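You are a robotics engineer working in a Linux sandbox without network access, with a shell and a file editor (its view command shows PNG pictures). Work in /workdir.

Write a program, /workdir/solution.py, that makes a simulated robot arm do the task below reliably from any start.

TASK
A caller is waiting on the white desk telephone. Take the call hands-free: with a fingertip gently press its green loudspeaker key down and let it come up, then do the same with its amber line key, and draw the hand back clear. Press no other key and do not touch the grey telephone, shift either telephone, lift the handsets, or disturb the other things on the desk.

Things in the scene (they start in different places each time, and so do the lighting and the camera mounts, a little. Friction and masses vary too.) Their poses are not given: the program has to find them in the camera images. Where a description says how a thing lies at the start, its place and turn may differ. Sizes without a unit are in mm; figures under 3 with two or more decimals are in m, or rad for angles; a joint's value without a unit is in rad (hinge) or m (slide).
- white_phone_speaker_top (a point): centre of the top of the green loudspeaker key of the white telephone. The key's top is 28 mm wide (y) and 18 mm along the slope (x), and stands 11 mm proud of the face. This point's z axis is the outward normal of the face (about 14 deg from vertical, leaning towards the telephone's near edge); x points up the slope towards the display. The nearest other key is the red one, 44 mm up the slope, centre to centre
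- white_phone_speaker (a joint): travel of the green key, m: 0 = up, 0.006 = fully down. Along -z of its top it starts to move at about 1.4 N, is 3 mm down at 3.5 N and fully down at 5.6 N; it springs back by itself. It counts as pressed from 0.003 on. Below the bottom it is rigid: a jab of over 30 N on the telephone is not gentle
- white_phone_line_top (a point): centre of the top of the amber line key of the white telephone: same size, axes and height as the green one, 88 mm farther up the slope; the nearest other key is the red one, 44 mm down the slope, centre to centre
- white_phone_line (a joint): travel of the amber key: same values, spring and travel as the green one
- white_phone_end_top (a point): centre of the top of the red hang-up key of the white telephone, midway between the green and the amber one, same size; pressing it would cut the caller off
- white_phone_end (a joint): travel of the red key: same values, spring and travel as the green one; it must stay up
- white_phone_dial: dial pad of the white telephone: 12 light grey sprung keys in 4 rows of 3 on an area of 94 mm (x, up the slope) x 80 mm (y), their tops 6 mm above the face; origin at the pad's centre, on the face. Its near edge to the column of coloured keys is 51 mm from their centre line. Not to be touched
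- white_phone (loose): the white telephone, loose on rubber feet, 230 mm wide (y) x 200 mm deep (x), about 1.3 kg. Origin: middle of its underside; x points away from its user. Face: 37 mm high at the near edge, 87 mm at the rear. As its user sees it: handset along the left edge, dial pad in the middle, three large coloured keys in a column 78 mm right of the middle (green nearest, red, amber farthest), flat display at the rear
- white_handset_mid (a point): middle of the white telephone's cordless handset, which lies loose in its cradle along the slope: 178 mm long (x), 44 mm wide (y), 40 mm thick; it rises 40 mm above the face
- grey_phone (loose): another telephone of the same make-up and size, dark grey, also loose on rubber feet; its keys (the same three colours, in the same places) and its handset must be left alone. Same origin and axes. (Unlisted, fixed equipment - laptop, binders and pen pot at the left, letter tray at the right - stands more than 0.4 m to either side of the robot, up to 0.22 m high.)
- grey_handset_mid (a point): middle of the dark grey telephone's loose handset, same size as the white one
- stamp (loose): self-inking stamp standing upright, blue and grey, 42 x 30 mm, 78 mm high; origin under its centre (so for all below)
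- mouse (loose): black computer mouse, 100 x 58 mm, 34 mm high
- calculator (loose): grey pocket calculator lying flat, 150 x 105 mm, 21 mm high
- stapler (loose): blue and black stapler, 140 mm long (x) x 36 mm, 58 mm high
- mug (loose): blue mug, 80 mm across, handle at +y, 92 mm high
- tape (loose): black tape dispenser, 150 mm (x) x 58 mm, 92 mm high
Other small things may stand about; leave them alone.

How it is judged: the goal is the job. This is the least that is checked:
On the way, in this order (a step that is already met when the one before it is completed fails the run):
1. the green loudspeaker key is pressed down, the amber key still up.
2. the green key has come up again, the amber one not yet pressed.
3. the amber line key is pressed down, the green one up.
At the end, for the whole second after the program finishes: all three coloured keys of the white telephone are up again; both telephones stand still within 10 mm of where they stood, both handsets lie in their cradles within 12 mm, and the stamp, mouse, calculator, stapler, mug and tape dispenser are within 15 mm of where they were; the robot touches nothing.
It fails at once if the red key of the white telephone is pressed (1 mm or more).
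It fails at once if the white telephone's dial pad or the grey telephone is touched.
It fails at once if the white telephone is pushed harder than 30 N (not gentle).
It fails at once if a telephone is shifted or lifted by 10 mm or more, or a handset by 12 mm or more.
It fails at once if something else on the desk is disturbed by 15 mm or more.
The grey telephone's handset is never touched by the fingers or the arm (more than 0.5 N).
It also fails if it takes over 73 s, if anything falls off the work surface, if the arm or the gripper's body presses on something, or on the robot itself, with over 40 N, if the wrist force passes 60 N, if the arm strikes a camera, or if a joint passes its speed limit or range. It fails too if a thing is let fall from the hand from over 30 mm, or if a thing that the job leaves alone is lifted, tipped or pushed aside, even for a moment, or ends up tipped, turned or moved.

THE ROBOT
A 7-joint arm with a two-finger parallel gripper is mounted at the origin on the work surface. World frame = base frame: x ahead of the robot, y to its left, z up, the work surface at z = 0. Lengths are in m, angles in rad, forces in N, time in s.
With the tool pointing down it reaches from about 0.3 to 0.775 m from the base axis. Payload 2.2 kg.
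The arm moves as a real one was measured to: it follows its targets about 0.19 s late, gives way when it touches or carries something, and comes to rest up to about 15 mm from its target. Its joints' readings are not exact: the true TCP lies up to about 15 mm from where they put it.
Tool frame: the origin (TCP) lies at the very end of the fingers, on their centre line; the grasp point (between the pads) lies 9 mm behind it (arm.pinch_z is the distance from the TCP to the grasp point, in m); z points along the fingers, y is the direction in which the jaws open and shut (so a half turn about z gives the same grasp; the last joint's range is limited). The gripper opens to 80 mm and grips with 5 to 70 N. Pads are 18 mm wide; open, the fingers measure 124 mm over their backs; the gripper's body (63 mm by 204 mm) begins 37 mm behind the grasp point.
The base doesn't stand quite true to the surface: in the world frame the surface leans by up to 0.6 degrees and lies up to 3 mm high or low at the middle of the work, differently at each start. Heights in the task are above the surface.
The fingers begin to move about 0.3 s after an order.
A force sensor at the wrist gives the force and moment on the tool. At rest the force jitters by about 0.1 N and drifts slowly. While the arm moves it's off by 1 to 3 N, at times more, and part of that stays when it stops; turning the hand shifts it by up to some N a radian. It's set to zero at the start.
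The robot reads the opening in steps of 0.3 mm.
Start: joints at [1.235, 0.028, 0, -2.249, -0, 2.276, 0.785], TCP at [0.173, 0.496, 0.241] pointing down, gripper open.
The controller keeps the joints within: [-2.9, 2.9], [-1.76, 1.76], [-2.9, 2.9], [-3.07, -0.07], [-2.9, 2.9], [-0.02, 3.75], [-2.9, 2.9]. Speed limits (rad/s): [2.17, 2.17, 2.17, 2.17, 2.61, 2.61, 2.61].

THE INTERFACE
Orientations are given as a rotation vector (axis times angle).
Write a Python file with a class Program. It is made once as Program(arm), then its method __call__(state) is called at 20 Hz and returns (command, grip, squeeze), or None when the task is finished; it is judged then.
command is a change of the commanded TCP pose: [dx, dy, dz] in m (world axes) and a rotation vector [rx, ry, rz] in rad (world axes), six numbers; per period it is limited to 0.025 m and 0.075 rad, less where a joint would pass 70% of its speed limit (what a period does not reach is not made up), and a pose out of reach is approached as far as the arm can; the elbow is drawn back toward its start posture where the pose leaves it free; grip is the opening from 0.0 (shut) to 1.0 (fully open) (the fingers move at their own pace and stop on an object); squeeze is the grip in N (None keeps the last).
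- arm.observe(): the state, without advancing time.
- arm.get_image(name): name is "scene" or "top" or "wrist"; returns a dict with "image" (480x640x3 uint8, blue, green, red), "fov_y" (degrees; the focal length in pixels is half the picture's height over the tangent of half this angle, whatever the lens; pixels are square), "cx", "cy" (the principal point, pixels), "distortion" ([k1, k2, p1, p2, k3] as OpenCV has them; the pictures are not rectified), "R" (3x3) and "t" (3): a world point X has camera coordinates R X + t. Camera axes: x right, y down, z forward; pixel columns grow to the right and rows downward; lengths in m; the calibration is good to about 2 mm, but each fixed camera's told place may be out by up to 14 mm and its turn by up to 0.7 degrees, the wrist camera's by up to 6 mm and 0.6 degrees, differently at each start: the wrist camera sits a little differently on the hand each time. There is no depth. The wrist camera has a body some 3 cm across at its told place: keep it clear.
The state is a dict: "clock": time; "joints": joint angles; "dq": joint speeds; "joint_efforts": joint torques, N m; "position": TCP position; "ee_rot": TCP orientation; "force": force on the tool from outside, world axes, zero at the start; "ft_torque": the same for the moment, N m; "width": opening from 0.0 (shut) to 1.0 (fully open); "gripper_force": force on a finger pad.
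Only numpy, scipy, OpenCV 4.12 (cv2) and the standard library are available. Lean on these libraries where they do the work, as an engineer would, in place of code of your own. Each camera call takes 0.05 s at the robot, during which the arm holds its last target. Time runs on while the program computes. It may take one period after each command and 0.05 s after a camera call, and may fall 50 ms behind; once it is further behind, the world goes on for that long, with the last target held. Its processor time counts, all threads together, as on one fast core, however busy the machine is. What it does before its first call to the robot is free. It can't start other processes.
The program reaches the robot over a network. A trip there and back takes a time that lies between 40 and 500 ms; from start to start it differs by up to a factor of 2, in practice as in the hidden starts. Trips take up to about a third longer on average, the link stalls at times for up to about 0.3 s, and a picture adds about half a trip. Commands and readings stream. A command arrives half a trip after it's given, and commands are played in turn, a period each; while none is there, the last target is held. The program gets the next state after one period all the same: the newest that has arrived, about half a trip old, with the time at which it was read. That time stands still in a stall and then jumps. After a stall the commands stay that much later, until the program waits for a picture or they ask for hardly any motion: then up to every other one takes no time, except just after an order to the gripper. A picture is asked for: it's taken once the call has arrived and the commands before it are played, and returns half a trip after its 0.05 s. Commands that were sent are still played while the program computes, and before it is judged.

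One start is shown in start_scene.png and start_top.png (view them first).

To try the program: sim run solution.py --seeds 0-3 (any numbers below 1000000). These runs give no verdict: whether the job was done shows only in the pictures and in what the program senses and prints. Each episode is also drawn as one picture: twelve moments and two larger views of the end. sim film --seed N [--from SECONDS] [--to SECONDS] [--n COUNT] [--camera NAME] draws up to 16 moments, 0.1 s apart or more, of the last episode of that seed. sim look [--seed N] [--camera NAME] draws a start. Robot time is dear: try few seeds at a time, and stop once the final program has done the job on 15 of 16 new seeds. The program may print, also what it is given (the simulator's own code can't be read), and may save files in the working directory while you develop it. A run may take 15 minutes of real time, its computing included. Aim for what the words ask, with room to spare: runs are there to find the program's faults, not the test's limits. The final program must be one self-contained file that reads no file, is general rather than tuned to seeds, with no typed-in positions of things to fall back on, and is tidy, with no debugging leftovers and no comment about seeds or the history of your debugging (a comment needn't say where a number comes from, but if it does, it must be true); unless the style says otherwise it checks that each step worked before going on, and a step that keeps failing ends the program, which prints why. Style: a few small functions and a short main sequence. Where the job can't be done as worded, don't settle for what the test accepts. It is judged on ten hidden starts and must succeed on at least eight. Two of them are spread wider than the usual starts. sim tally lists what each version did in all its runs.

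View /workdir/start_scene.png

View /workdir/start_top.png

```bash
cd /workdir; ls -la; sim --help; sim run --help; sim look --help; sim film --help; nproc; python3 -V
```

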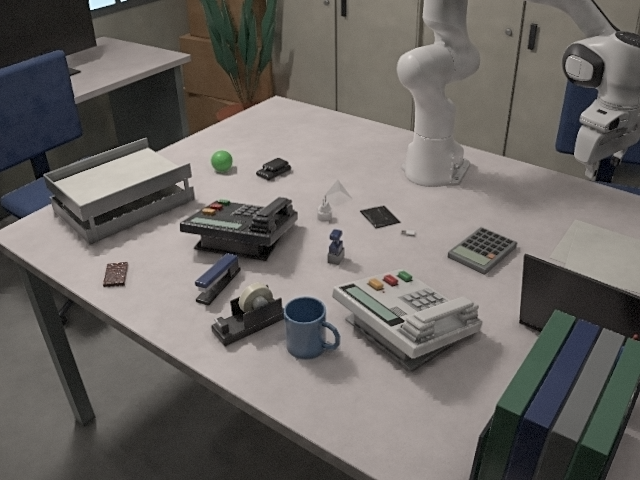

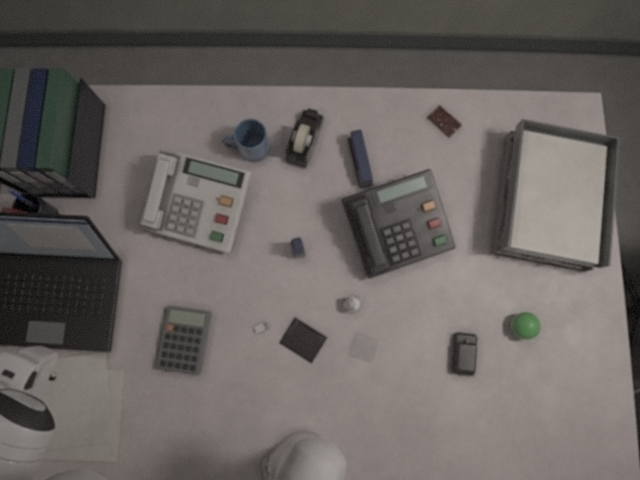

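```text
total 784
drwxr-xr-x  3 agent agent   4096 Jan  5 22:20 .
drwxr-xr-x 23 root  root    4096 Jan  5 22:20 ..
drwxr-xr-x  2 agent agent   4096 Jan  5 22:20 pics
-rw-r--r--  1 agent agent 427077 Jan  1  1970 start_scene.png
-rw-r--r--  1 agent agent 358973 Jan  1  1970 start_top.png
usage: sim [-h] {run,look,film,tally} ...

positional arguments:
  {run,look,film,tally}

options:
  -h, --help            show this help message and exit
usage: sim run [-h] [--seeds SEEDS] [--film] program

positional arguments:
  program

options:
  -h, --help     show this help message and exit
  --seeds SEEDS
  --film
usage: sim look [-h] [--seed SEED] [--camera CAMERA]

options:
  -h, --help       show this help message and exit
  --seed SEED
  --camera CAMERA
usage: sim film [-h] [--seed SEED] [--from START] [--to STOP] [--n N]
                [--camera CAMERA]

options:
  -h, --help       show this help message and exit
  --seed SEED
  --from START
  --to STOP
  --n N
  --camera CAMERA
4
Python 3.13.15
```

```bash
cd /workdir; ls -la . pics; sim tally; for s in 1 2 3 4 5 6; do sim look --seed $s --camera top; done; sim look --seed 1 --camera wrist; ls pics
```

```text
.:
total 784
drwxr-xr-x  3 agent agent   4096 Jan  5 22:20 .
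drwxr-xr-x 23 root  root    4096 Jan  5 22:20 ..
drwxr-xr-x  2 agent agent   4096 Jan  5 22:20 pics
-rw-r--r--  1 agent agent 427077 Jan  1  1970 start_scene.png
-rw-r--r--  1 agent agent 358973 Jan  1  1970 start_top.png

pics:
total 8
drwxr-xr-x 2 agent agent 4096 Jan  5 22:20 .
drwxr-xr-x 3 agent agent 4096 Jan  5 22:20 ..
no runs yet
picture: /workdir/pics/look_1.png
picture: /workdir/pics/look_2.png
picture: /workdir/pics/look_3.png
picture: /workdir/pics/look_4.png
picture: /workdir/pics/look_5.png
picture: /workdir/pics/look_6.png
picture: /workdir/pics/look_7.png
look_1.png
look_2.png
look_3.png
look_4.png
look_5.png
look_6.png
look_7.png
```

```bash
cd /workdir; python3 -c "
import cv2,numpy as np
I=[cv2.imread(f'pics/look_{i}.png') for i in range(1,8)]
print([i.shape for i in I])
cv2.imwrite('m.png',np.vstack([np.hstack(I[:3]),np.hstack(I[3:6])]))"
```

View /workdir/m.png

View /workdir/pics/look_7.png

```text
[(480, 640, 3), (480, 640, 3), (480, 640, 3), (480, 640, 3), (480, 640, 3), (480, 640, 3), (480, 640, 3)]
```

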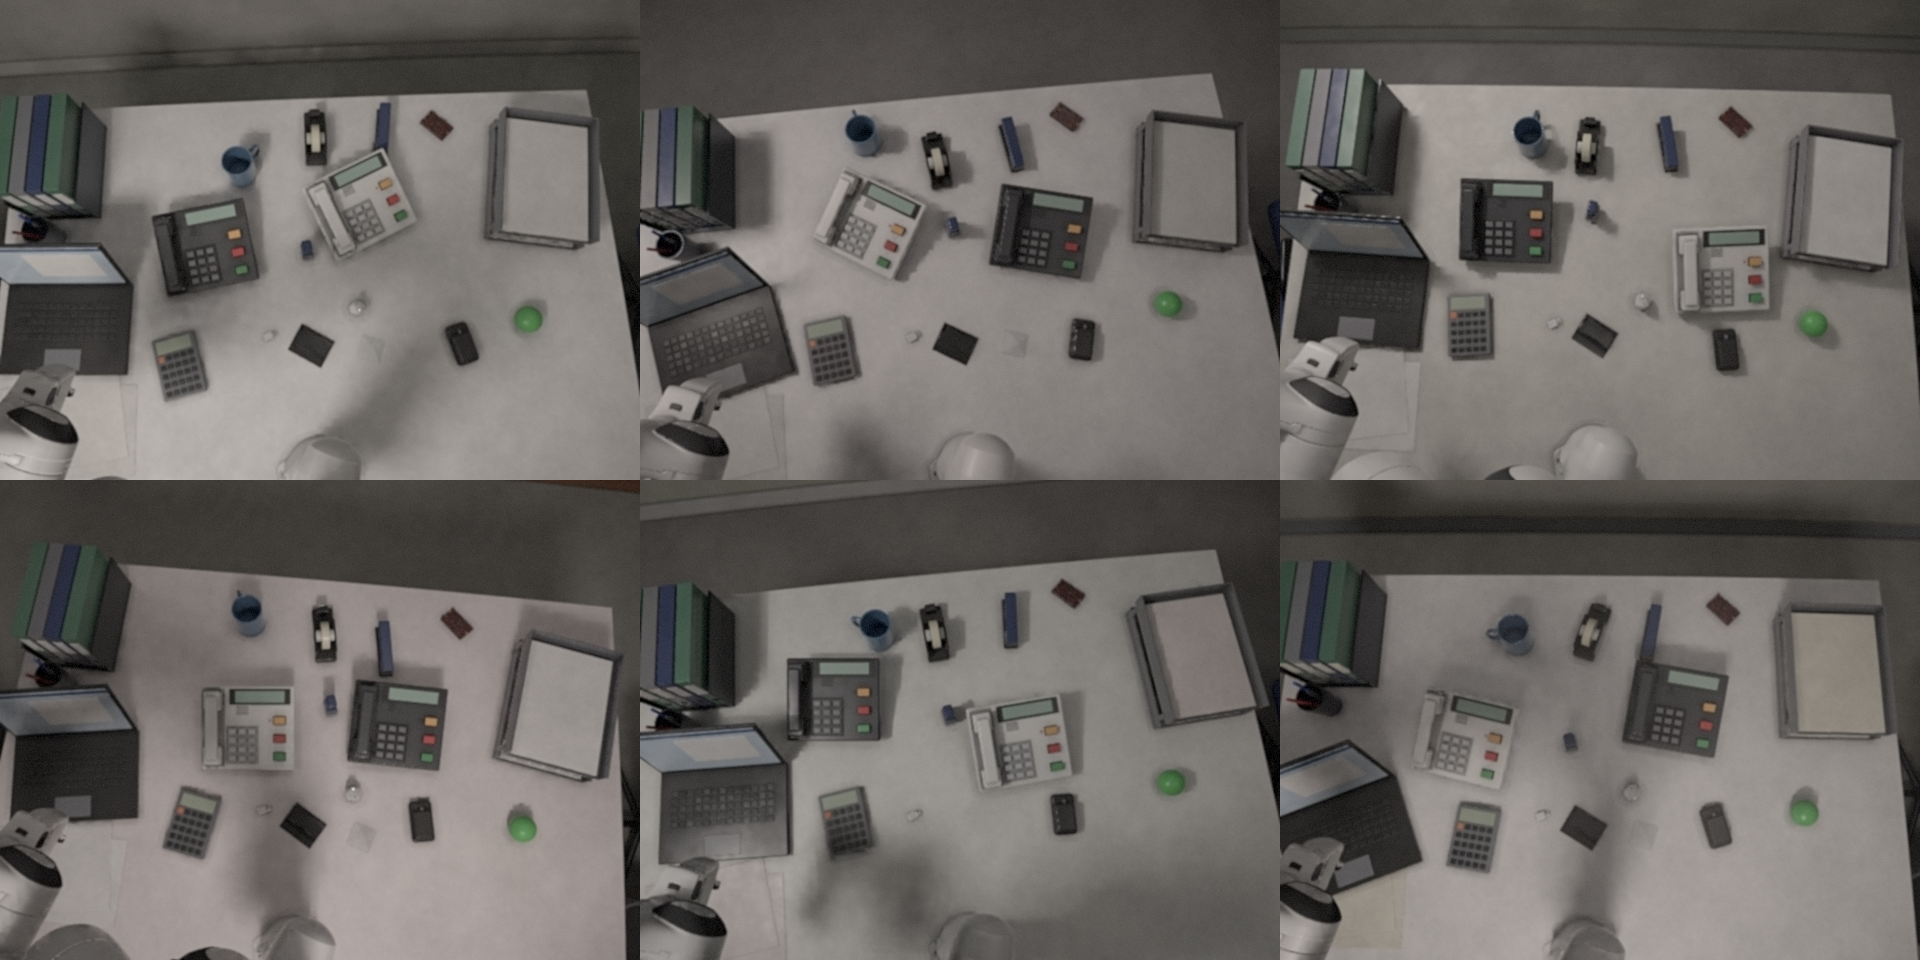

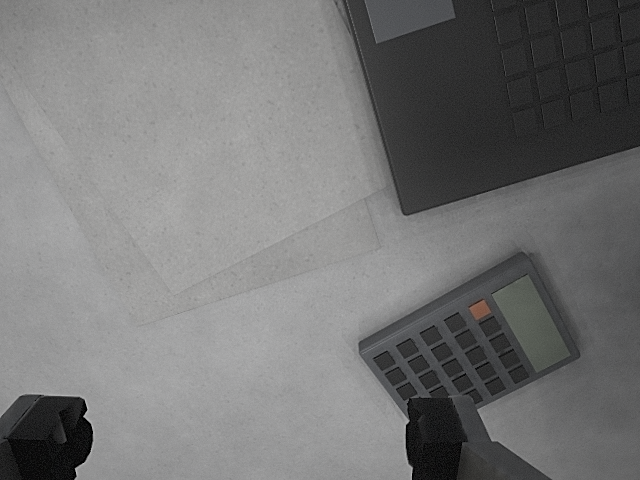

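```bash
cd /workdir; mkdir -p d; cat > probe.py <<'E'
import numpy as np, pickle, time
from scipy.spatial.transform import Rotation as Rot
class Program:
    def __init__(s,arm): s.arm=arm
    def __call__(s,st):
        np.set_printoptions(precision=4,suppress=True)
        d={n:s.arm.get_image(n) for n in('top','scene','wrist')}
        d['st']=st
        pickle.dump(d,open(f'd/start_{int(time.time()*1000)%10**8}.pkl','wb'))
        print(st, [a for a in dir(s.arm) if a[0]!='_'])
        for n in('top','scene','wrist'):
            c=d[n];print(n,c['fov_y'],c['cx'],c['cy'],c['distortion'],-np.array(c['R']).T@c['t'], list(c))
        Re=Rot.from_rotvec(st['ee_rot']).as_matrix()
        print(Re.T@(-np.array(c['R']).T@c['t']-st['position']));print(Re.T@np.array(c['R']).T);print(Re)
        return None
E
sim run probe.py --seeds 0-3; ls d
```

```text
seed 0: ran (3.63 s)
  peaks (forces smoothed over 0.04 s; joint_speed as a share of its limit): {'wrist_N': 0.04, 'joint_speed': 0.0}
  printed:
    {'clock': 0.0, 'joints': array([ 1.2349,  0.0266, -0.0013, -2.2481, -0.    ,  2.2765,  0.7854]), 'dq': array([-0.0029, -0.0011, -0.0024,  0.0001,  0.0013,  0.0034,  0.0004]), 'joint_efforts': array([  0.1042, -28.9974,   0.2092,  20.6081,   0.4637,   2.1932,
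            -0.0545]), 'position': array([0.1738, 0.4958, 0.242 ]), 'ee_rot': array([-2.5619, -1.8167, -0.0022]), 'force': array([0., 0., 0.]), 'ft_torque': array([-0.0019, -0.0012, -0.0029]), 'gripper_force': 0.0, 'width': 0.9994285714285716} ['PlanningError', 'get_image', 'observe', 'pinch_z']
    top 52.72593438795646 314.35313439032984 239.26697756589155 [-0.0447  0.      0.      0.      0.    ] [ 0.2982 -0.0249  1.1992] ['image', 'fov_y', 'cx', 'cy', 'distortion', 'R', 't']
    scene 42.995131321027316 318.263325830308 236.91837364831318 [-0.1437  0.      0.      0.      0.    ] [1.4213 0.6796 0.8747] ['image', 'fov_y', 'cx', 'cy', 'distortion', 'R', 't']
    wrist 55.02301477662803 321.25108752436324 246.986683503773 [-0.0642  0.      0.      0.      0.    ] [0.2141 0.564  0.3348] ['image', 'fov_y', 'cx', 'cy', 'distortion', 'R', 't']
    [ 0.0778  0.0155 -0.0927]
    [[ 0.0001 -0.9324 -0.3615]
     [ 1.      0.0003 -0.0003]
     [ 0.0004 -0.3615  0.9324]]
    [[ 0.3308  0.9437  0.0006]
     [ 0.9437 -0.3308  0.0016]
     [ 0.0017  0.     -1.    ]]
seed 1: ran (2.62 s)
  peaks (forces smoothed over 0.04 s; joint_speed as a share of its limit): {'wrist_N': 0.04, 'joint_speed': 0.0}
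  printed:
    {'clock': 0.0, 'joints': array([ 1.2349,  0.0266, -0.0013, -2.2481,  0.    ,  2.2765,  0.7854]), 'dq': array([-0.0024, -0.0001,  0.0032,  0.002 ,  0.0017,  0.0019,  0.0013]), 'joint_efforts': array([ -0.0693, -28.8017,   0.0447,  20.7064,   0.4767,   2.2119,
            -0.0549]), 'position': array([0.1738, 0.4958, 0.242 ]), 'ee_rot': array([-2.5619, -1.8167, -0.0022]), 'force': array([0., 0., 0.]), 'ft_torque': array([ 0.0028, -0.0065,  0.0019]), 'gripper_force': 0.0, 'width': 0.9994285714285716} ['PlanningError', 'get_image', 'observe', 'pinch_z']
    top 52.72593438795646 314.35313439032984 239.26697756589155 [-0.0447  0.      0.      0.      0.    ] [ 0.2806 -0.004   1.2132] ['image', 'fov_y', 'cx', 'cy', 'distortion', 'R', 't']
    scene 42.995131321027316 318.263325830308 236.91837364831318 [-0.1437  0.      0.      0.      0.    ] [1.4342 0.6658 0.8142] ['image', 'fov_y', 'cx', 'cy', 'distortion', 'R', 't']
    wrist 55.02301477662803 321.25108752436324 246.986683503773 [-0.0642  0.      0.      0.      0.    ] [0.2141 0.564  0.3348] ['image', 'fov_y', 'cx', 'cy', 'distortion', 'R', 't']
    [ 0.0778  0.0155 -0.0927]
    [[ 0.0001 -0.9324 -0.3615]
     [ 1.      0.0003 -0.0003]
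     [ 0.0004 -0.3615  0.9324]]
    [[ 0.3308  0.9437  0.0006]
     [ 0.9437 -0.3308  0.0016]
     [ 0.0017  0.     -1.    ]]
seed 2: ran (3.28 s)
  peaks (forces smoothed over 0.04 s; joint_speed as a share of its limit): {'wrist_N': 0.04, 'joint_speed': 0.0}
  printed:
    {'clock': 0.0, 'joints': array([ 1.2349,  0.0266, -0.0013, -2.2481, -0.    ,  2.2765,  0.7854]), 'dq': array([ 0.0018,  0.0014,  0.0018, -0.0021,  0.0013,  0.0005,  0.0005]), 'joint_efforts': array([  0.1466, -29.0392,   0.2415,  20.5876,   0.4648,   2.1903,
            -0.0639]), 'position': array([0.1738, 0.4958, 0.242 ]), 'ee_rot': array([-2.5619, -1.8167, -0.0022]), 'force': array([0., 0., 0.]), 'ft_torque': array([ 0.0007,  0.0037, -0.002 ]), 'gripper_force': 0.0, 'width': 0.9994285714285716} ['PlanningError', 'get_image', 'observe', 'pinch_z']
    top 52.72593438795646 314.35313439032984 239.26697756589155 [-0.0447  0.      0.      0.      0.    ] [0.2869 0.     1.2246] ['image', 'fov_y', 'cx', 'cy', 'distortion', 'R', 't']
    scene 42.995131321027316 318.263325830308 236.91837364831318 [-0.1437  0.      0.      0.      0.    ] [1.4364 0.6911 0.852 ] ['image', 'fov_y', 'cx', 'cy', 'distortion', 'R', 't']
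    wrist 55.02301477662803 321.25108752436324 246.986683503773 [-0.0642  0.      0.      0.      0.    ] [0.2141 0.564  0.3348] ['image', 'fov_y', 'cx', 'cy', 'distortion', 'R', 't']
    [ 0.0779  0.0155 -0.0927]
    [[ 0.0001 -0.9324 -0.3615]
     [ 1.      0.0002 -0.0004]
     [ 0.0004 -0.3615  0.9324]]
    [[ 0.3308  0.9437  0.0006]
     [ 0.9437 -0.3308  0.0016]
     [ 0.0017  0.     -1.    ]]
seed 3: ran (2.63 s)
  peaks (forces smoothed over 0.04 s; joint_speed as a share of its limit): {'wrist_N': 0.04, 'joint_speed': 0.0}
  printed:
    {'clock': 0.0, 'joints': array([ 1.2349,  0.0266, -0.0013, -2.2481,  0.    ,  2.2765,  0.7854]), 'dq': array([ 0.0003,  0.0016, -0.0008, -0.0018, -0.0004, -0.0018,  0.0002]), 'joint_efforts': array([  0.4194, -29.0095,   0.5027,  20.5916,   0.4622,   2.1966,
            -0.0529]), 'position': array([0.1738, 0.4958, 0.242 ]), 'ee_rot': array([-2.5619, -1.8167, -0.0022]), 'force': array([0., 0., 0.]), 'ft_torque': array([-0.0019, -0.0026, -0.004 ]), 'gripper_force': 0.0, 'width': 0.9994285714285716} ['PlanningError', 'get_image', 'observe', 'pinch_z']
    top 52.72593438795646 314.35313439032984 239.26697756589155 [-0.0447  0.      0.      0.      0.    ] [ 0.289  -0.0113  1.2201] ['image', 'fov_y', 'cx', 'cy', 'distortion', 'R', 't']
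    scene 42.995131321027316 318.263325830308 236.91837364831318 [-0.1437  0.      0.      0.      0.    ] [1.4313 0.6809 0.8567] ['image', 'fov_y', 'cx', 'cy', 'distortion', 'R', 't']
    wrist 55.02301477662803 321.25108752436324 246.986683503773 [-0.0642  0.      0.      0.      0.    ] [0.2141 0.564  0.3348] ['image', 'fov_y', 'cx', 'cy', 'distortion', 'R', 't']
    [ 0.0778  0.0155 -0.0927]
    [[ 0.0001 -0.9324 -0.3615]
     [ 1.      0.0003 -0.0003]
     [ 0.0004 -0.3615  0.9324]]
    [[ 0.3308  0.9437  0.0006]
     [ 0.9437 -0.3308  0.0016]
     [ 0.0017  0.     -1.    ]]
4 run
start_88099319.pkl
start_88099396.pkl
start_88099643.pkl
start_88100388.pkl
```

```bash
cd /workdir; for s in $(seq 10 33); do sim look --seed $s --camera top >/dev/null; done; ls pics | tr '\n' ' '; cat > col.py <<'E'
import cv2,numpy as np,glob
crops=[]
for f in sorted(glob.glob('pics/look_*.png')):
    if f.endswith('_7.png'):continue
    im=cv2.imread(f); g=np.median(im[150:400,150:500].reshape(-1,3),axis=0)
    w=np.clip(im/g*128,0,255).astype(np.uint8)
    hsv=cv2.cvtColor(w,cv2.COLOR_BGR2HSV)
    m=((hsv[...,1]>70)&(hsv[...,2]>45)).astype(np.uint8)
    n,l,s,c=cv2.connectedComponentsWithStats(m)
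    out=[]
    for i in range(1,n):
        h=np.median((hsv[l==i].astype(int)+[20,0,0])%[180,256,256],axis=0)-[20,0,0]
        if 35<s[i,4]<250 and 130<c[i,0]<520 and 150<c[i,1]<320 and h[0]<90:
            out.append((*h.astype(int).tolist(),int(s[i,4])))
            if h[0]<6: crops.append(cv2.resize(cv2.getRectSubPix(w,(50,70),tuple(c[i])),None,fx=3,fy=3))
    print(f,g,sorted(out))
crops=crops[:48]
cv2.imwrite('m.png',np.vstack([np.hstack(crops[i:i+12]) for i in range(0,48,12)]))
E
python3 col.py
```

View /workdir/m.png

```text
look_1.png look_10.png look_11.png look_12.png look_13.png look_14.png look_15.png look_16.png look_17.png look_18.png look_19.png look_2.png look_20.png look_21.png look_22.png look_23.png look_24.png look_25.png look_26.png look_27.png look_28.png look_29.png look_3.png look_30.png look_31.png look_4.png look_5.png look_6.png look_7.png look_8.png look_9.png pics/look_1.png [124. 128. 132.] [(0, 104, 109, 140), (1, 106, 111, 83), (16, 84, 138, 72), (16, 86, 141, 133)]
pics/look_10.png [128. 132. 134.] [(-1, 107, 104, 82), (-1, 109, 82, 148), (14, 88, 136, 79), (14, 92, 107, 152), (68, 77, 96, 56)]
pics/look_11.png [126. 128. 132.] [(0, 90, 106, 110), (1, 97, 101, 80), (16, 79, 132, 77), (16, 82, 121, 63)]
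pics/look_12.png [124. 127. 132.] [(0, 110, 103, 92), (0, 114, 86, 145), (15, 91, 106, 137), (15, 93, 120, 86), (66, 78, 95, 43), (67, 79, 90, 82)]
pics/look_13.png [133. 136. 140.] [(-1, 89, 103, 101), (1, 93, 90, 77), (15, 83, 112, 63), (16, 80, 125, 81)]
pics/look_14.png [132. 136. 140.] [(-1, 105, 90, 145), (0, 96, 118, 81), (15, 78, 145, 59), (16, 88, 115, 140), (68, 76, 95, 36)]
pics/look_15.png [128. 130. 134.] [(-1, 88, 102, 106), (-1, 89, 115, 71), (15, 80, 124, 96), (15, 80, 141, 55)]
pics/look_16.png [129. 136. 142.] [(-1, 98, 104, 70), (-1, 103, 76, 120), (15, 85, 96, 104), (16, 83, 135, 54)]
pics/look_17.png [129. 130. 139.] [(0, 90, 93, 101), (1, 97, 100, 76), (18, 82, 116, 105), (18, 84, 134, 72)]
pics/look_18.png [130. 136. 140.] [(-2, 101, 81, 147), (15, 85, 112, 127), (70, 77, 100, 45)]
pics/look_19.png [121. 128. 134.] [(-1, 104, 78, 134), (0, 80, 106, 53), (16, 87, 105, 130), (69, 77, 78, 47)]
pics/look_2.png [129. 131. 137.] [(0, 100, 81, 126), (1, 95, 103, 76), (16, 86, 130, 77), (16, 89, 104, 135)]
pics/look_20.png [130. 134. 139.] [(-2, 104, 93, 137), (-1, 112, 93, 89), (15, 85, 114, 123), (15, 89, 114, 89), (68, 82, 88, 41), (69, 77, 101, 52)]
pics/look_21.png [120. 125. 131.] [(-1, 99, 91, 118), (0, 104, 93, 78), (16, 84, 129, 75), (16, 86, 124, 118), (67, 80, 88, 36), (68, 75, 100, 39)]
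pics/look_22.png [126. 129. 136.] [(-1, 95, 94, 126), (0, 102, 94, 77), (16, 81, 129, 107), (16, 89, 120, 81), (68, 75, 112, 41)]
pics/look_23.png [127. 129. 136.] [(-1, 90, 105, 108), (0, 90, 107, 69), (17, 78, 129, 47), (17, 79, 130, 74)]
pics/look_24.png [122. 125. 129.] [(-1, 96, 107, 125), (0, 94, 91, 86), (15, 83, 109, 69), (15, 84, 131, 115)]
pics/look_25.png [124. 128. 131.] [(-1, 109, 88, 135), (0, 110, 99, 84), (15, 87, 109, 127), (15, 90, 125, 78)]
pics/look_26.png [124. 131. 134.] [(-2, 112, 94, 144), (-1, 110, 103, 93), (15, 85, 127, 77), (15, 86, 127, 121), (70, 76, 95, 42)]
pics/look_27.png [130. 134. 140.] [(0, 114, 81, 155), (1, 109, 106, 93), (16, 87, 125, 84), (16, 93, 98, 148), (66, 76, 80, 69)]
pics/look_28.png [129. 131. 137.] [(0, 98, 99, 85), (0, 109, 92, 136), (16, 84, 120, 73), (16, 87, 112, 136)]
pics/look_29.png [129. 134. 138.] [(-1, 103, 122, 80), (-1, 104, 100, 146), (15, 83, 143, 64), (15, 86, 120, 141)]
pics/look_3.png [126. 132. 137.] [(-1, 101, 94, 135), (0, 114, 89, 92), (15, 85, 122, 117), (16, 86, 119, 83), (67, 83, 91, 49), (68, 75, 107, 56)]
pics/look_30.png [122. 126. 132.] [(0, 102, 93, 141), (0, 108, 95, 93), (16, 86, 116, 134), (16, 88, 118, 84), (68, 75, 102, 51)]
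pics/look_31.png [119. 126. 129.] [(-3, 81, 136, 78), (-1, 104, 111, 83), (14, 79, 174, 71), (15, 84, 153, 68)]
pics/look_4.png [128. 131. 139.] [(-1, 96, 106, 130), (0, 97, 95, 73), (16, 84, 128, 66), (17, 83, 135, 111), (67, 75, 114, 36)]
pics/look_5.png [126. 130. 134.] [(-1, 95, 105, 108), (0, 100, 99, 80), (16, 82, 130, 97), (16, 85, 125, 71)]
pics/look_6.png [119. 123. 127.] [(0, 92, 118, 116), (0, 96, 117, 76), (15, 80, 144, 95), (15, 81, 125, 65)]
pics/look_8.png [116. 121. 126.] [(-1, 86, 136, 58), (-1, 99, 89, 128), (15, 84, 124, 125)]
pics/look_9.png [135. 142. 148.] [(-1, 87, 105, 103), (0, 100, 100, 76), (15, 83, 127, 113), (16, 86, 135, 63)]
```

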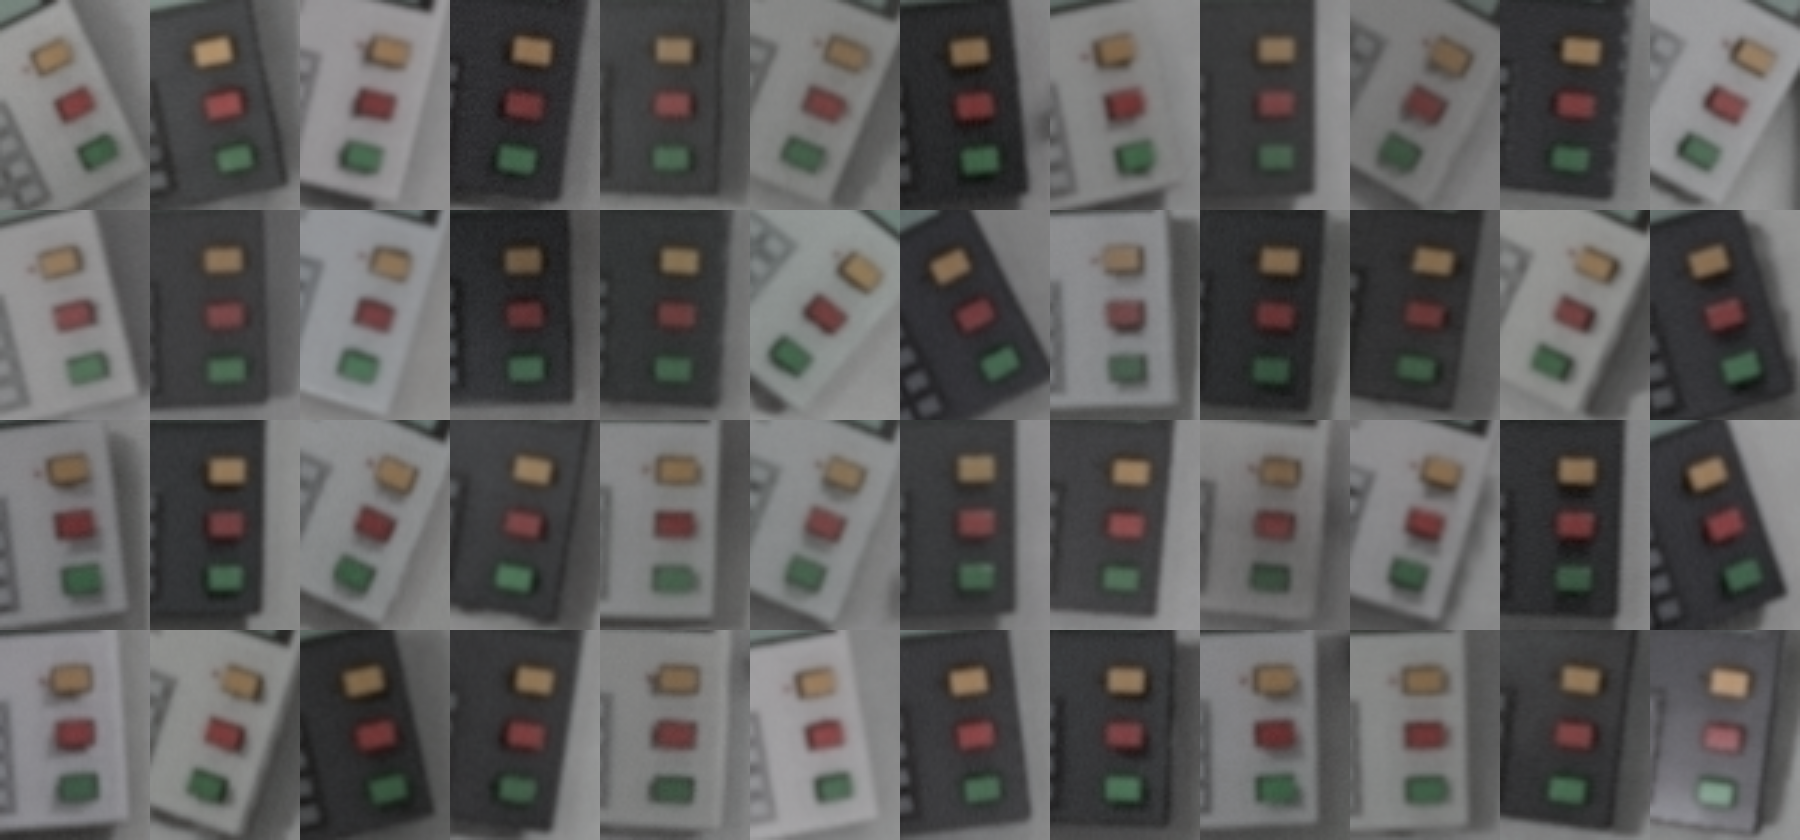

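```bash
cd /workdir; cat > base.py <<'E'
import itertools
import cv2
import numpy as np
from scipy.optimize import least_squares
from scipy.spatial.transform import Rotation

DT = 0.05
SLOPE = np.arctan2(0.087 - 0.037, 0.200)
KEY_PITCH = 0.044
KEY_HEIGHT = 0.011
KEY_AREA = 0.028 * 0.018
KEY_LEVEL = 0.065
KEY_ROW = {"green": -1, "red": 0, "amber": 1}
KEY_HUE = {"green": (120, 175), "red": (0, 45), "amber": (50, 95)}

def project(shot, points):
    f = shot["image"].shape[0] / 2 / np.tan(np.radians(shot["fov_y"]) / 2)
    K = np.array([[f, 0, shot["cx"]], [0, f, shot["cy"]], [0, 0, 1]])
    return cv2.projectPoints(np.array(points,float).reshape(-1,3), cv2.Rodrigues(np.array(shot["R"]))[0], np.array(shot["t"]), K, np.array(shot["distortion"]))[0].reshape(-1, 2)

def back_project(shot, pixels, level):
    f = shot["image"].shape[0] / 2 / np.tan(np.radians(shot["fov_y"]) / 2)
    K = np.array([[f, 0, shot["cx"]], [0, f, shot["cy"]], [0, 0, 1]])
    xy = cv2.undistortPoints(np.array(pixels, float).reshape(-1, 1, 2), K, np.array(shot["distortion"]))
    rays = cv2.convertPointsToHomogeneous(xy)[:, 0] @ shot["R"]
    eye = -np.array(shot["t"]) @ shot["R"]
    return eye + rays * ((level - eye[2]) / rays[:, 2:])

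def colour_blobs(shot, th=9):
    image = cv2.GaussianBlur(shot["image"], (3, 3), 0).astype(np.float32)
    tint = np.median(image[::8,::8].reshape(-1,3)/(image[::8,::8].mean(axis=2).reshape(-1,1)+1),axis=0)
    lab = cv2.cvtColor(image / tint / 255, cv2.COLOR_BGR2Lab)
    chroma, hue = cv2.cartToPolar(lab[..., 1], lab[..., 2], angleInDegrees=True)
    blobs = {}
    for name, (low, high) in KEY_HUE.items():
        mask = ((chroma > th) & (hue > low) & (hue < high)).astype(np.uint8)
        mask = cv2.morphologyEx(mask, cv2.MORPH_OPEN, np.ones((3, 3), np.uint8))
        blobs[name] = []
        for outline in cv2.findContours(mask, cv2.RETR_EXTERNAL, cv2.CHAIN_APPROX_SIMPLE)[0]:
            hull = cv2.convexHull(outline)
            area = cv2.contourArea(back_project(shot, hull, KEY_LEVEL)[:, :2].astype(np.float32))
            if 0.3 < area / KEY_AREA < 3.5:
                m = cv2.moments(hull)
                u,v=m["m10"] / m["m00"], m["m01"] / m["m00"]
                blobs[name].append((u,v,area/KEY_AREA,chroma[int(v),int(u)],hue[int(v),int(u)]))
    return blobs

def face_axes(yaw):
    return Rotation.from_euler("ZY", [yaw, -SLOPE])

def columns(shot):
    grey = cv2.cvtColor(shot["image"], cv2.COLOR_BGR2GRAY)
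    found = []
    for b in itertools.product(*colour_blobs(shot).values()):
        b=np.array(b); pixels=b[:,:2]
        g, r, a = [back_project(shot, p, KEY_LEVEL+k*KEY_PITCH*np.sin(SLOPE))[0] for p,k in zip(pixels,(-1,0,1))]
        if abs(np.linalg.norm(a - g) - 2 * KEY_PITCH) > 0.018 or np.linalg.norm((a + g) / 2 - r) > 0.008: continue
        yaw = np.arctan2(*(a - g)[1::-1])
        ax=face_axes(yaw)
        br=lambda px: np.array([cv2.getRectSubPix(grey,(3,3),tuple(p)).mean() for p in px])
        face=r+ax.apply([[x,y,-KEY_HEIGHT/2] for x in np.linspace(-.044,.044,5) for y in(-.026,.032)])
        found.append((np.median(br(project(shot,face)))/br(pixels).mean(), r, yaw, b))
    return sorted(found,key=lambda f:-f[0])

def fit(shot,r,yaw,b):
    loc=np.array([[k*KEY_PITCH,0,-KEY_HEIGHT/2] for k in(-1,0,1)])
    s=least_squares(lambda p:(project(shot,p[:3]+face_axes(p[3]).apply(loc))-b[:,:2]).ravel(),[*r,yaw])
    return s.x,s.fun
E
cat > t1.py <<'E'
from base import *
import pickle,glob
np.set_printoptions(precision=3,suppress=True,linewidth=200)
sh=pickle.load(open(sorted(glob.glob('d/start*'))[0],'rb'))['top']
B=[]
for f in sorted(glob.glob('pics/look_*.png')):
    if f.endswith('_7.png'):continue
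    sh['image']=cv2.imread(f)
    c=columns(sh);B+=[x[3] for x in c]
    print(f,[(round(float(x[0]),2),x[1][:2],round(float(x[2]),2)) for x in c])
print(np.min(B,0),np.max(B,0))
E
python3 t1.py
```

```text
pics/look_1.png [(1.45, array([ 0.616, -0.195]), 0.44), (0.61, array([0.501, 0.189]), 0.16)]
pics/look_10.png [(1.53, array([ 0.544, -0.166]), -0.29), (0.51, array([0.472, 0.195]), -0.2)]
pics/look_11.png [(1.45, array([ 0.435, -0.359]), -0.44), (0.64, array([0.544, 0.213]), -0.09)]
pics/look_12.png [(1.49, array([ 0.5  , -0.282]), 0.17), (0.48, array([0.572, 0.162]), 0.06)]
pics/look_13.png [(1.47, array([0.425, 0.234]), -0.55), (0.62, array([ 0.525, -0.284]), -0.04)]
pics/look_14.png [(1.43, array([ 0.468, -0.378]), -0.56), (0.53, array([0.515, 0.156]), -0.15)]
pics/look_15.png [(1.38, array([0.546, 0.155]), 0.22), (0.62, array([ 0.457, -0.281]), -0.0)]
pics/look_16.png [(1.47, array([ 0.57 , -0.265]), -0.35), (0.56, array([0.56 , 0.161]), -0.02)]
pics/look_17.png [(1.5, array([ 0.475, -0.312]), -0.74), (0.59, array([0.508, 0.229]), -0.12)]
pics/look_18.png [(0.55, array([0.582, 0.194]), 0.44)]
pics/look_19.png [(0.53, array([ 0.495, -0.265]), -0.11)]
pics/look_2.png [(1.52, array([0.514, 0.158]), -0.5), (0.58, array([ 0.494, -0.279]), -0.2)]
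pics/look_20.png [(1.54, array([ 0.483, -0.25 ]), 0.1), (0.54, array([0.531, 0.11 ]), 0.25)]
pics/look_21.png [(1.57, array([0.49 , 0.119]), -0.46), (0.53, array([ 0.517, -0.321]), -0.04)]
pics/look_22.png [(1.48, array([ 0.434, -0.35 ]), -0.07), (0.6, array([0.524, 0.169]), -0.23)]
pics/look_23.png [(1.45, array([0.575, 0.075]), -0.43), (0.61, array([ 0.459, -0.281]), -0.03)]
pics/look_24.png [(1.39, array([0.55, 0.14]), -0.15), (0.59, array([ 0.548, -0.295]), -0.13)]
pics/look_25.png [(1.54, array([ 0.63 , -0.206]), -0.36), (0.53, array([0.562, 0.12 ]), -0.07)]
pics/look_26.png [(1.54, array([0.486, 0.169]), 0.02), (0.52, array([ 0.484, -0.297]), 0.33)]
pics/look_27.png [(1.52, array([0.546, 0.146]), -0.38), (0.52, array([ 0.497, -0.32 ]), 0.19)]
pics/look_28.png [(1.52, array([0.476, 0.177]), -0.09), (0.58, array([ 0.504, -0.23 ]), -0.21)]
pics/look_29.png [(1.5, array([ 0.57 , -0.302]), 0.16), (0.57, array([0.503, 0.14 ]), 0.08)]
pics/look_3.png [(1.48, array([ 0.409, -0.376]), 0.0), (0.56, array([0.546, 0.145]), -0.08)]
pics/look_30.png [(1.51, array([ 0.492, -0.288]), -0.0), (0.56, array([0.471, 0.138]), -0.19)]
pics/look_31.png [(1.47, array([ 0.487, -0.377]), -0.15), (0.72, array([0.524, 0.157]), -0.17)]
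pics/look_4.png [(1.48, array([0.481, 0.09 ]), -0.05), (0.57, array([ 0.463, -0.27 ]), -0.15)]
pics/look_5.png [(1.48, array([ 0.443, -0.232]), 0.13), (0.67, array([0.557, 0.223]), -0.03)]
pics/look_6.png [(1.47, array([0.444, 0.255]), -0.28), (0.61, array([ 0.498, -0.265]), -0.22)]
pics/look_8.png [(1.4, array([0.568, 0.211]), -0.13), (0.55, array([ 0.517, -0.266]), 0.38)]
pics/look_9.png [(1.46, array([0.548, 0.139]), -0.14), (0.62, array([ 0.445, -0.281]), -0.4)]
[[206.601 210.42    0.308  11.546 147.327]
 [210.565 193.453   0.863  20.632  15.932]
 [214.5   176.579   0.801  16.338  70.626]] [[475.198 299.61    1.254  22.879 155.231]
 [474.942 283.664   1.606  32.544  25.091]
 [482.433 267.59    1.433  23.787  78.046]]
```

```bash
cd /workdir; python3 -c "
import cv2,numpy as np
I=[cv2.resize(cv2.imread(f'pics/look_{i}.png')[120:360,120:520],None,fx=2,fy=2) for i in (18,19,8,31)]
cv2.imwrite('m.png',np.vstack([np.hstack(I[:2]),np.hstack(I[2:])]))"
```

View /workdir/m.png

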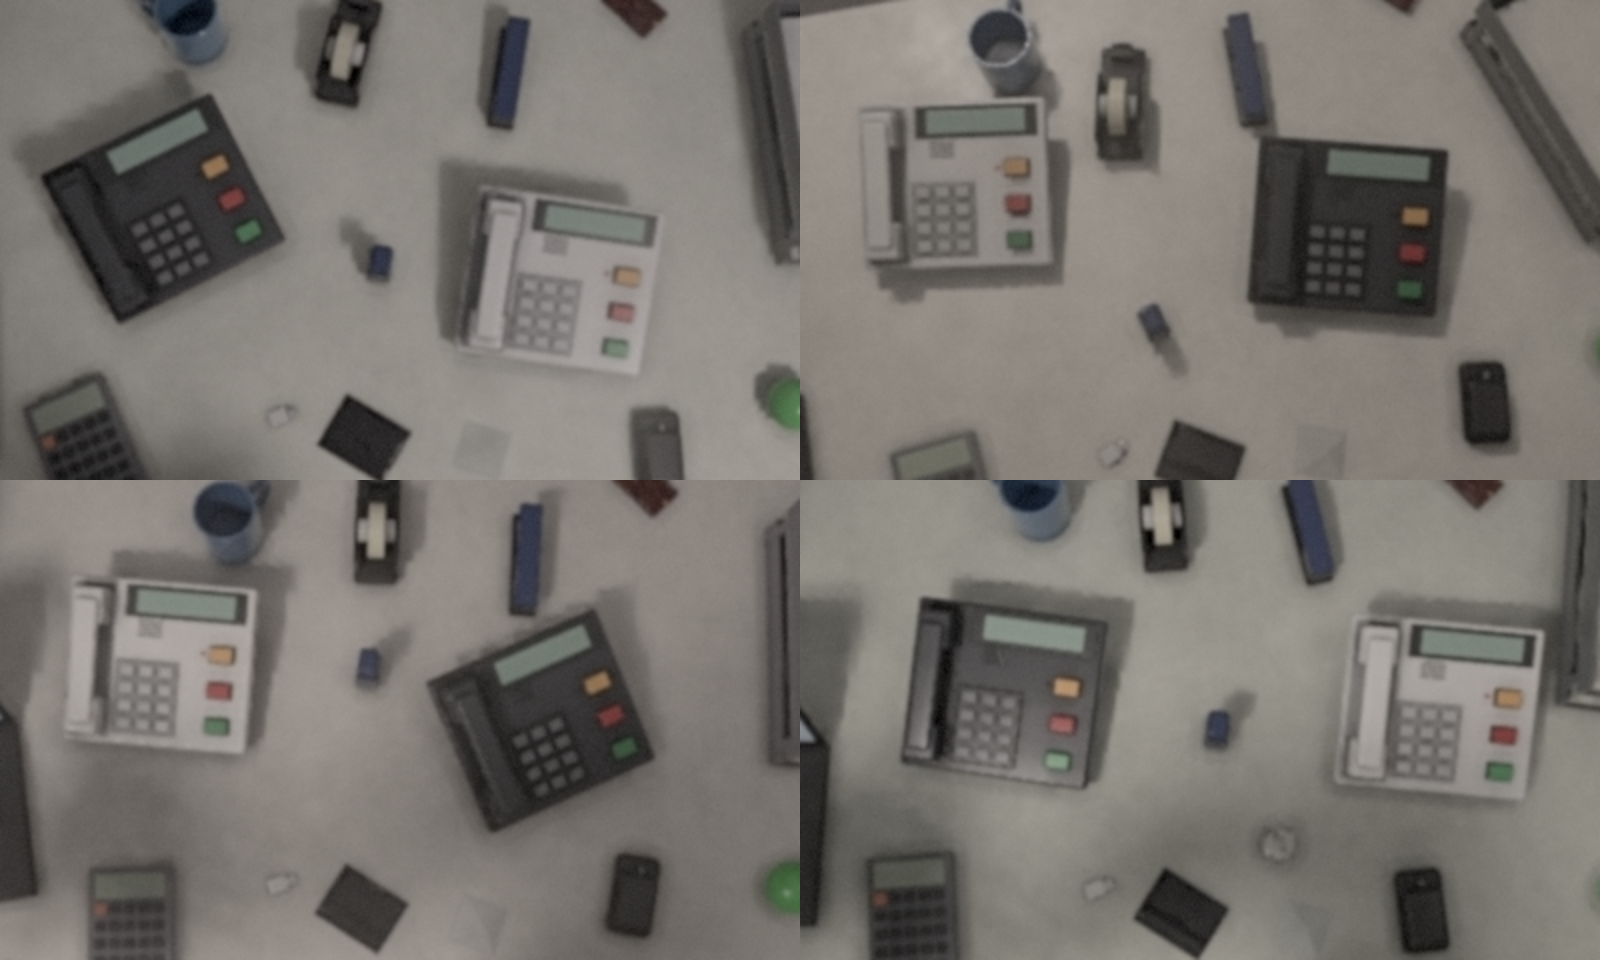

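```bash
cd /workdir; for t in 4 5 6 7; do sed -i -E "s/th=[0-9]+/th=$t/" base.py; echo th $t; python3 t1.py | awk '{n=gsub(/array/,"array"); if(n!=2)print}'; done; sed -i -E "s/th=[0-9]+/th=6/" base.py
cat base.py > probe.py; cat >> probe.py <<'E'
import pickle,time
FLIP=Rotation.from_euler('x',np.pi)
class Program:
    def __init__(s,arm):
        s.arm=arm; s.g=s.main(); s.log=[]; s.shots=[]
        np.set_printoptions(precision=4,suppress=True)
    def __call__(s,st):
        s.st=st
        if not s.log: s.p=st['position'].copy(); s.r=Rotation.from_rotvec(st['ee_rot'])
        s.log.append((st,s.p.copy(),s.r.as_rotvec()))
        c=next(s.g,None)
        if c is None:
            n=f'd/p_{int(time.time()*1000)%10**8}.pkl';print(n)
            pickle.dump((s.log,s.shots),open(n,'wb'));return None
        s.p=s.p+c[:3]; s.r=Rotation.from_rotvec(c[3:])*s.r
        return c,0.0,20
    def move(s,p,r,v=.25):
        d=np.r_[p-s.p,(r*s.r.inv()).as_rotvec()]
        n=int(max(np.linalg.norm(d[:3])/v,np.linalg.norm(d[3:])/.6,.5)/DT)
        for k in np.diff((1-np.cos(np.linspace(0,np.pi,n+1)))/2): yield d*k
    def wait(s,t):
        for _ in range(int(t/DT)): yield np.zeros(6)
    def look(s,n):
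        sh=s.arm.get_image(n); s.shots.append((sh,s.arm.observe()));return sh
    def main(s):
        w,r,yaw,b=columns(s.look('top'))[0]; print(w,r,yaw)
        ax=face_axes(yaw)
        yield from s.move(s.p+[0,0,.06],s.r)
        v=r+ax.apply([-.03,0,.1])
        yield from s.move(np.r_[v[:2],.28],ax*FLIP)
        for off in([-.03,0,.1],[-.03,0,.06],[-.044,0,.03],[.044,0,.03]):
            yield from s.move(r+ax.apply(off),ax*FLIP,.1)
            yield from s.wait(2)
            print('err',s.st['position']-s.p,(Rotation.from_rotvec(s.st['ee_rot'])*s.r.inv()).as_rotvec(),s.st['force'])
            sh=s.look('wrist');c=columns(sh)
            if c:
                x,res=fit(sh,*c[0][1:]);print(c[0][0],x,res);r=x[:3]
        n=ax.apply([0,0,1]);f0=s.st['force']
        for i in range(170):
            yield np.r_[-n*.006*DT,0,0,0]
            if (s.st['force']-f0)@n>9:break
        yield from s.wait(1.5)
        s.look('wrist')
        yield from s.move(r+ax.apply(off),ax*FLIP,.05)
        yield from s.wait(1.5)
E
sim run probe.py --seeds 0-2
```

```text
th 4
[[206.597 210.129   0.879  10.948 147.327]
 [210.548 193.454   0.961  13.612  13.814]
 [214.425 176.514   1.11   14.787  69.588]] [[475.463 299.886   1.974  22.879 155.231]
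 [474.714 283.875   2.383  32.544  25.307]
 [482.152 267.599   2.159  24.055  78.046]]
th 5
[[206.522 210.209   0.701  10.948 147.327]
 [210.596 193.403   0.898  13.612  13.814]
 [214.356 176.55    0.983  14.462  69.505]] [[475.136 299.689   1.763  22.879 155.231]
 [474.903 283.989   2.14   32.544  25.091]
 [482.258 267.814   2.087  24.055  78.046]]
th 6
[[206.534 210.327   0.567  10.948 147.327]
 [210.569 193.515   0.87   13.612  13.814]
 [214.467 176.695   0.936  14.462  69.505]] [[475.419 299.806   1.613  22.879 155.231]
 [474.862 283.719   2.033  32.544  25.307]
 [482.246 267.662   1.875  24.055  78.046]]
th 7
[[206.505 210.435   0.423  10.948 147.327]
 [210.681 193.691   0.779  13.612  13.814]
 [214.466 176.538   0.774  14.462  69.505]] [[475.304 299.632   1.523  22.879 155.231]
 [474.627 283.934   1.856  32.544  25.091]
 [482.213 267.849   1.638  24.055  78.046]]
seed 0: ran (33.87 s, 0.11 s of it while the program computed)
  peaks (forces smoothed over 0.04 s; joint_speed as a share of its limit): {'wrist_N': 10.71, 'joint_speed': 0.25}
  printed:
    1.318867924528302 [0.4639 0.1912 0.065 ] -0.43744297341764415
    err [-0.0013 -0.0029  0.0001] [-0.0094  0.018   0.0052] [ 0.9087 -1.5354 -0.0139]
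    1.727783203125 [ 0.454   0.1898  0.0763 -0.4197] [ 0.0263  0.2028 -0.0476 -0.3439  0.0217  0.1467]
    err [-0.0005 -0.0023  0.0007] [-0.0114  0.0155  0.0034] [ 0.7942 -1.7196  0.3709]
    1.6169296987087518 [ 0.4533  0.1902  0.0761 -0.4161] [ 0.1238  0.114  -0.2248 -0.1878  0.1021  0.0781]
    err [-0.0007 -0.0047  0.0007] [-0.0136  0.0116  0.0049] [ 1.0856 -1.5985  0.0995]
    1.3321554770318023 [ 0.4526  0.1906  0.0763 -0.4146] [ 0.1863  0.0904 -0.3318 -0.1422  0.148   0.0573]
    err [-0.0012 -0.0024  0.001 ] [ 0.0072 -0.0143  0.0005] [ 0.8573 -1.7536  0.0469]
    d/p_88386850.pkl
seed 1: ran (31.73 s, 0.12 s of it while the program computed)
  peaks (forces smoothed over 0.04 s; joint_speed as a share of its limit): {'wrist_N': 7.29, 'joint_speed': 0.31}
  printed:
    1.4485488126649075 [ 0.6154 -0.1945  0.065 ] 0.43145852501552356
    err [ 0.0015  0.0002 -0.0033] [0.009  0.0046 0.0138] [-0.7227 -0.2416  0.0291]
    1.5423459244532804 [ 0.6239 -0.2233  0.0727  0.4477] [ 0.0422 -0.2951 -0.0778  0.503   0.036  -0.2159]
    err [-0.0033  0.0024  0.0022] [0.0078 0.0045 0.0141] [-0.8934 -0.103  -0.2197]
    1.5638801261829653 [ 0.6236 -0.2229  0.0717  0.4466] [-0.0229 -0.035   0.0421  0.0583 -0.0193 -0.0245]
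    err [-0.0005  0.001   0.0013] [0.0073 0.006  0.0109] [-0.7622 -0.1232  0.0517]
    1.7125786163522012 [ 0.6236 -0.2217  0.0689  0.4493] [ 0.1044 -1.0451 -0.1762  1.6691  0.073  -0.6775]
    err [-0.0016  0.0012  0.0021] [-0.0045 -0.0209  0.0086] [-0.7236 -0.066  -0.0776]
    d/p_88385526.pkl
seed 2: ran (33.12 s, 0.12 s of it while the program computed)
  peaks (forces smoothed over 0.04 s; joint_speed as a share of its limit): {'wrist_N': 9.65, 'joint_speed': 0.22}
  printed:
    1.5112485939257594 [0.543  0.1391 0.065 ] -0.5699260270643661
    err [-0.0013 -0.0023  0.0001] [-0.0065  0.0192  0.0057] [-0.3927 -0.1634  0.1034]
    1.6675094816687739 [ 0.5308  0.1348  0.0709 -0.5506] [-0.0049  0.1936  0.0101 -0.3299 -0.005   0.1413]
    err [-0.0007 -0.0017  0.0003] [-0.0068  0.0184  0.0043] [-0.8094 -0.3655 -0.4279]
    1.7605060034305318 [ 0.5302  0.1359  0.0704 -0.5478] [ 0.0708  0.2887 -0.1278 -0.4759  0.0579  0.1976]
    err [-0.0008 -0.0037  0.0007] [-0.0099  0.015   0.0059] [-0.474  -0.2076 -0.197 ]
    1.7915601023017902 [ 0.5298  0.137   0.0704 -0.5432] [ 0.0256  0.5892 -0.0442 -0.9325  0.02    0.3748]
    err [-0.0017 -0.0022  0.0013] [ 0.0006 -0.0172  0.0009] [-0.6654 -0.4429 -0.0751]
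    d/p_88386687.pkl
seed 0 drawn, picture: /workdir/pics/film_7_0.png
seed 1 drawn, picture: /workdir/pics/film_7_1.png
seed 2 drawn, picture: /workdir/pics/film_7_2.png
3 run
```

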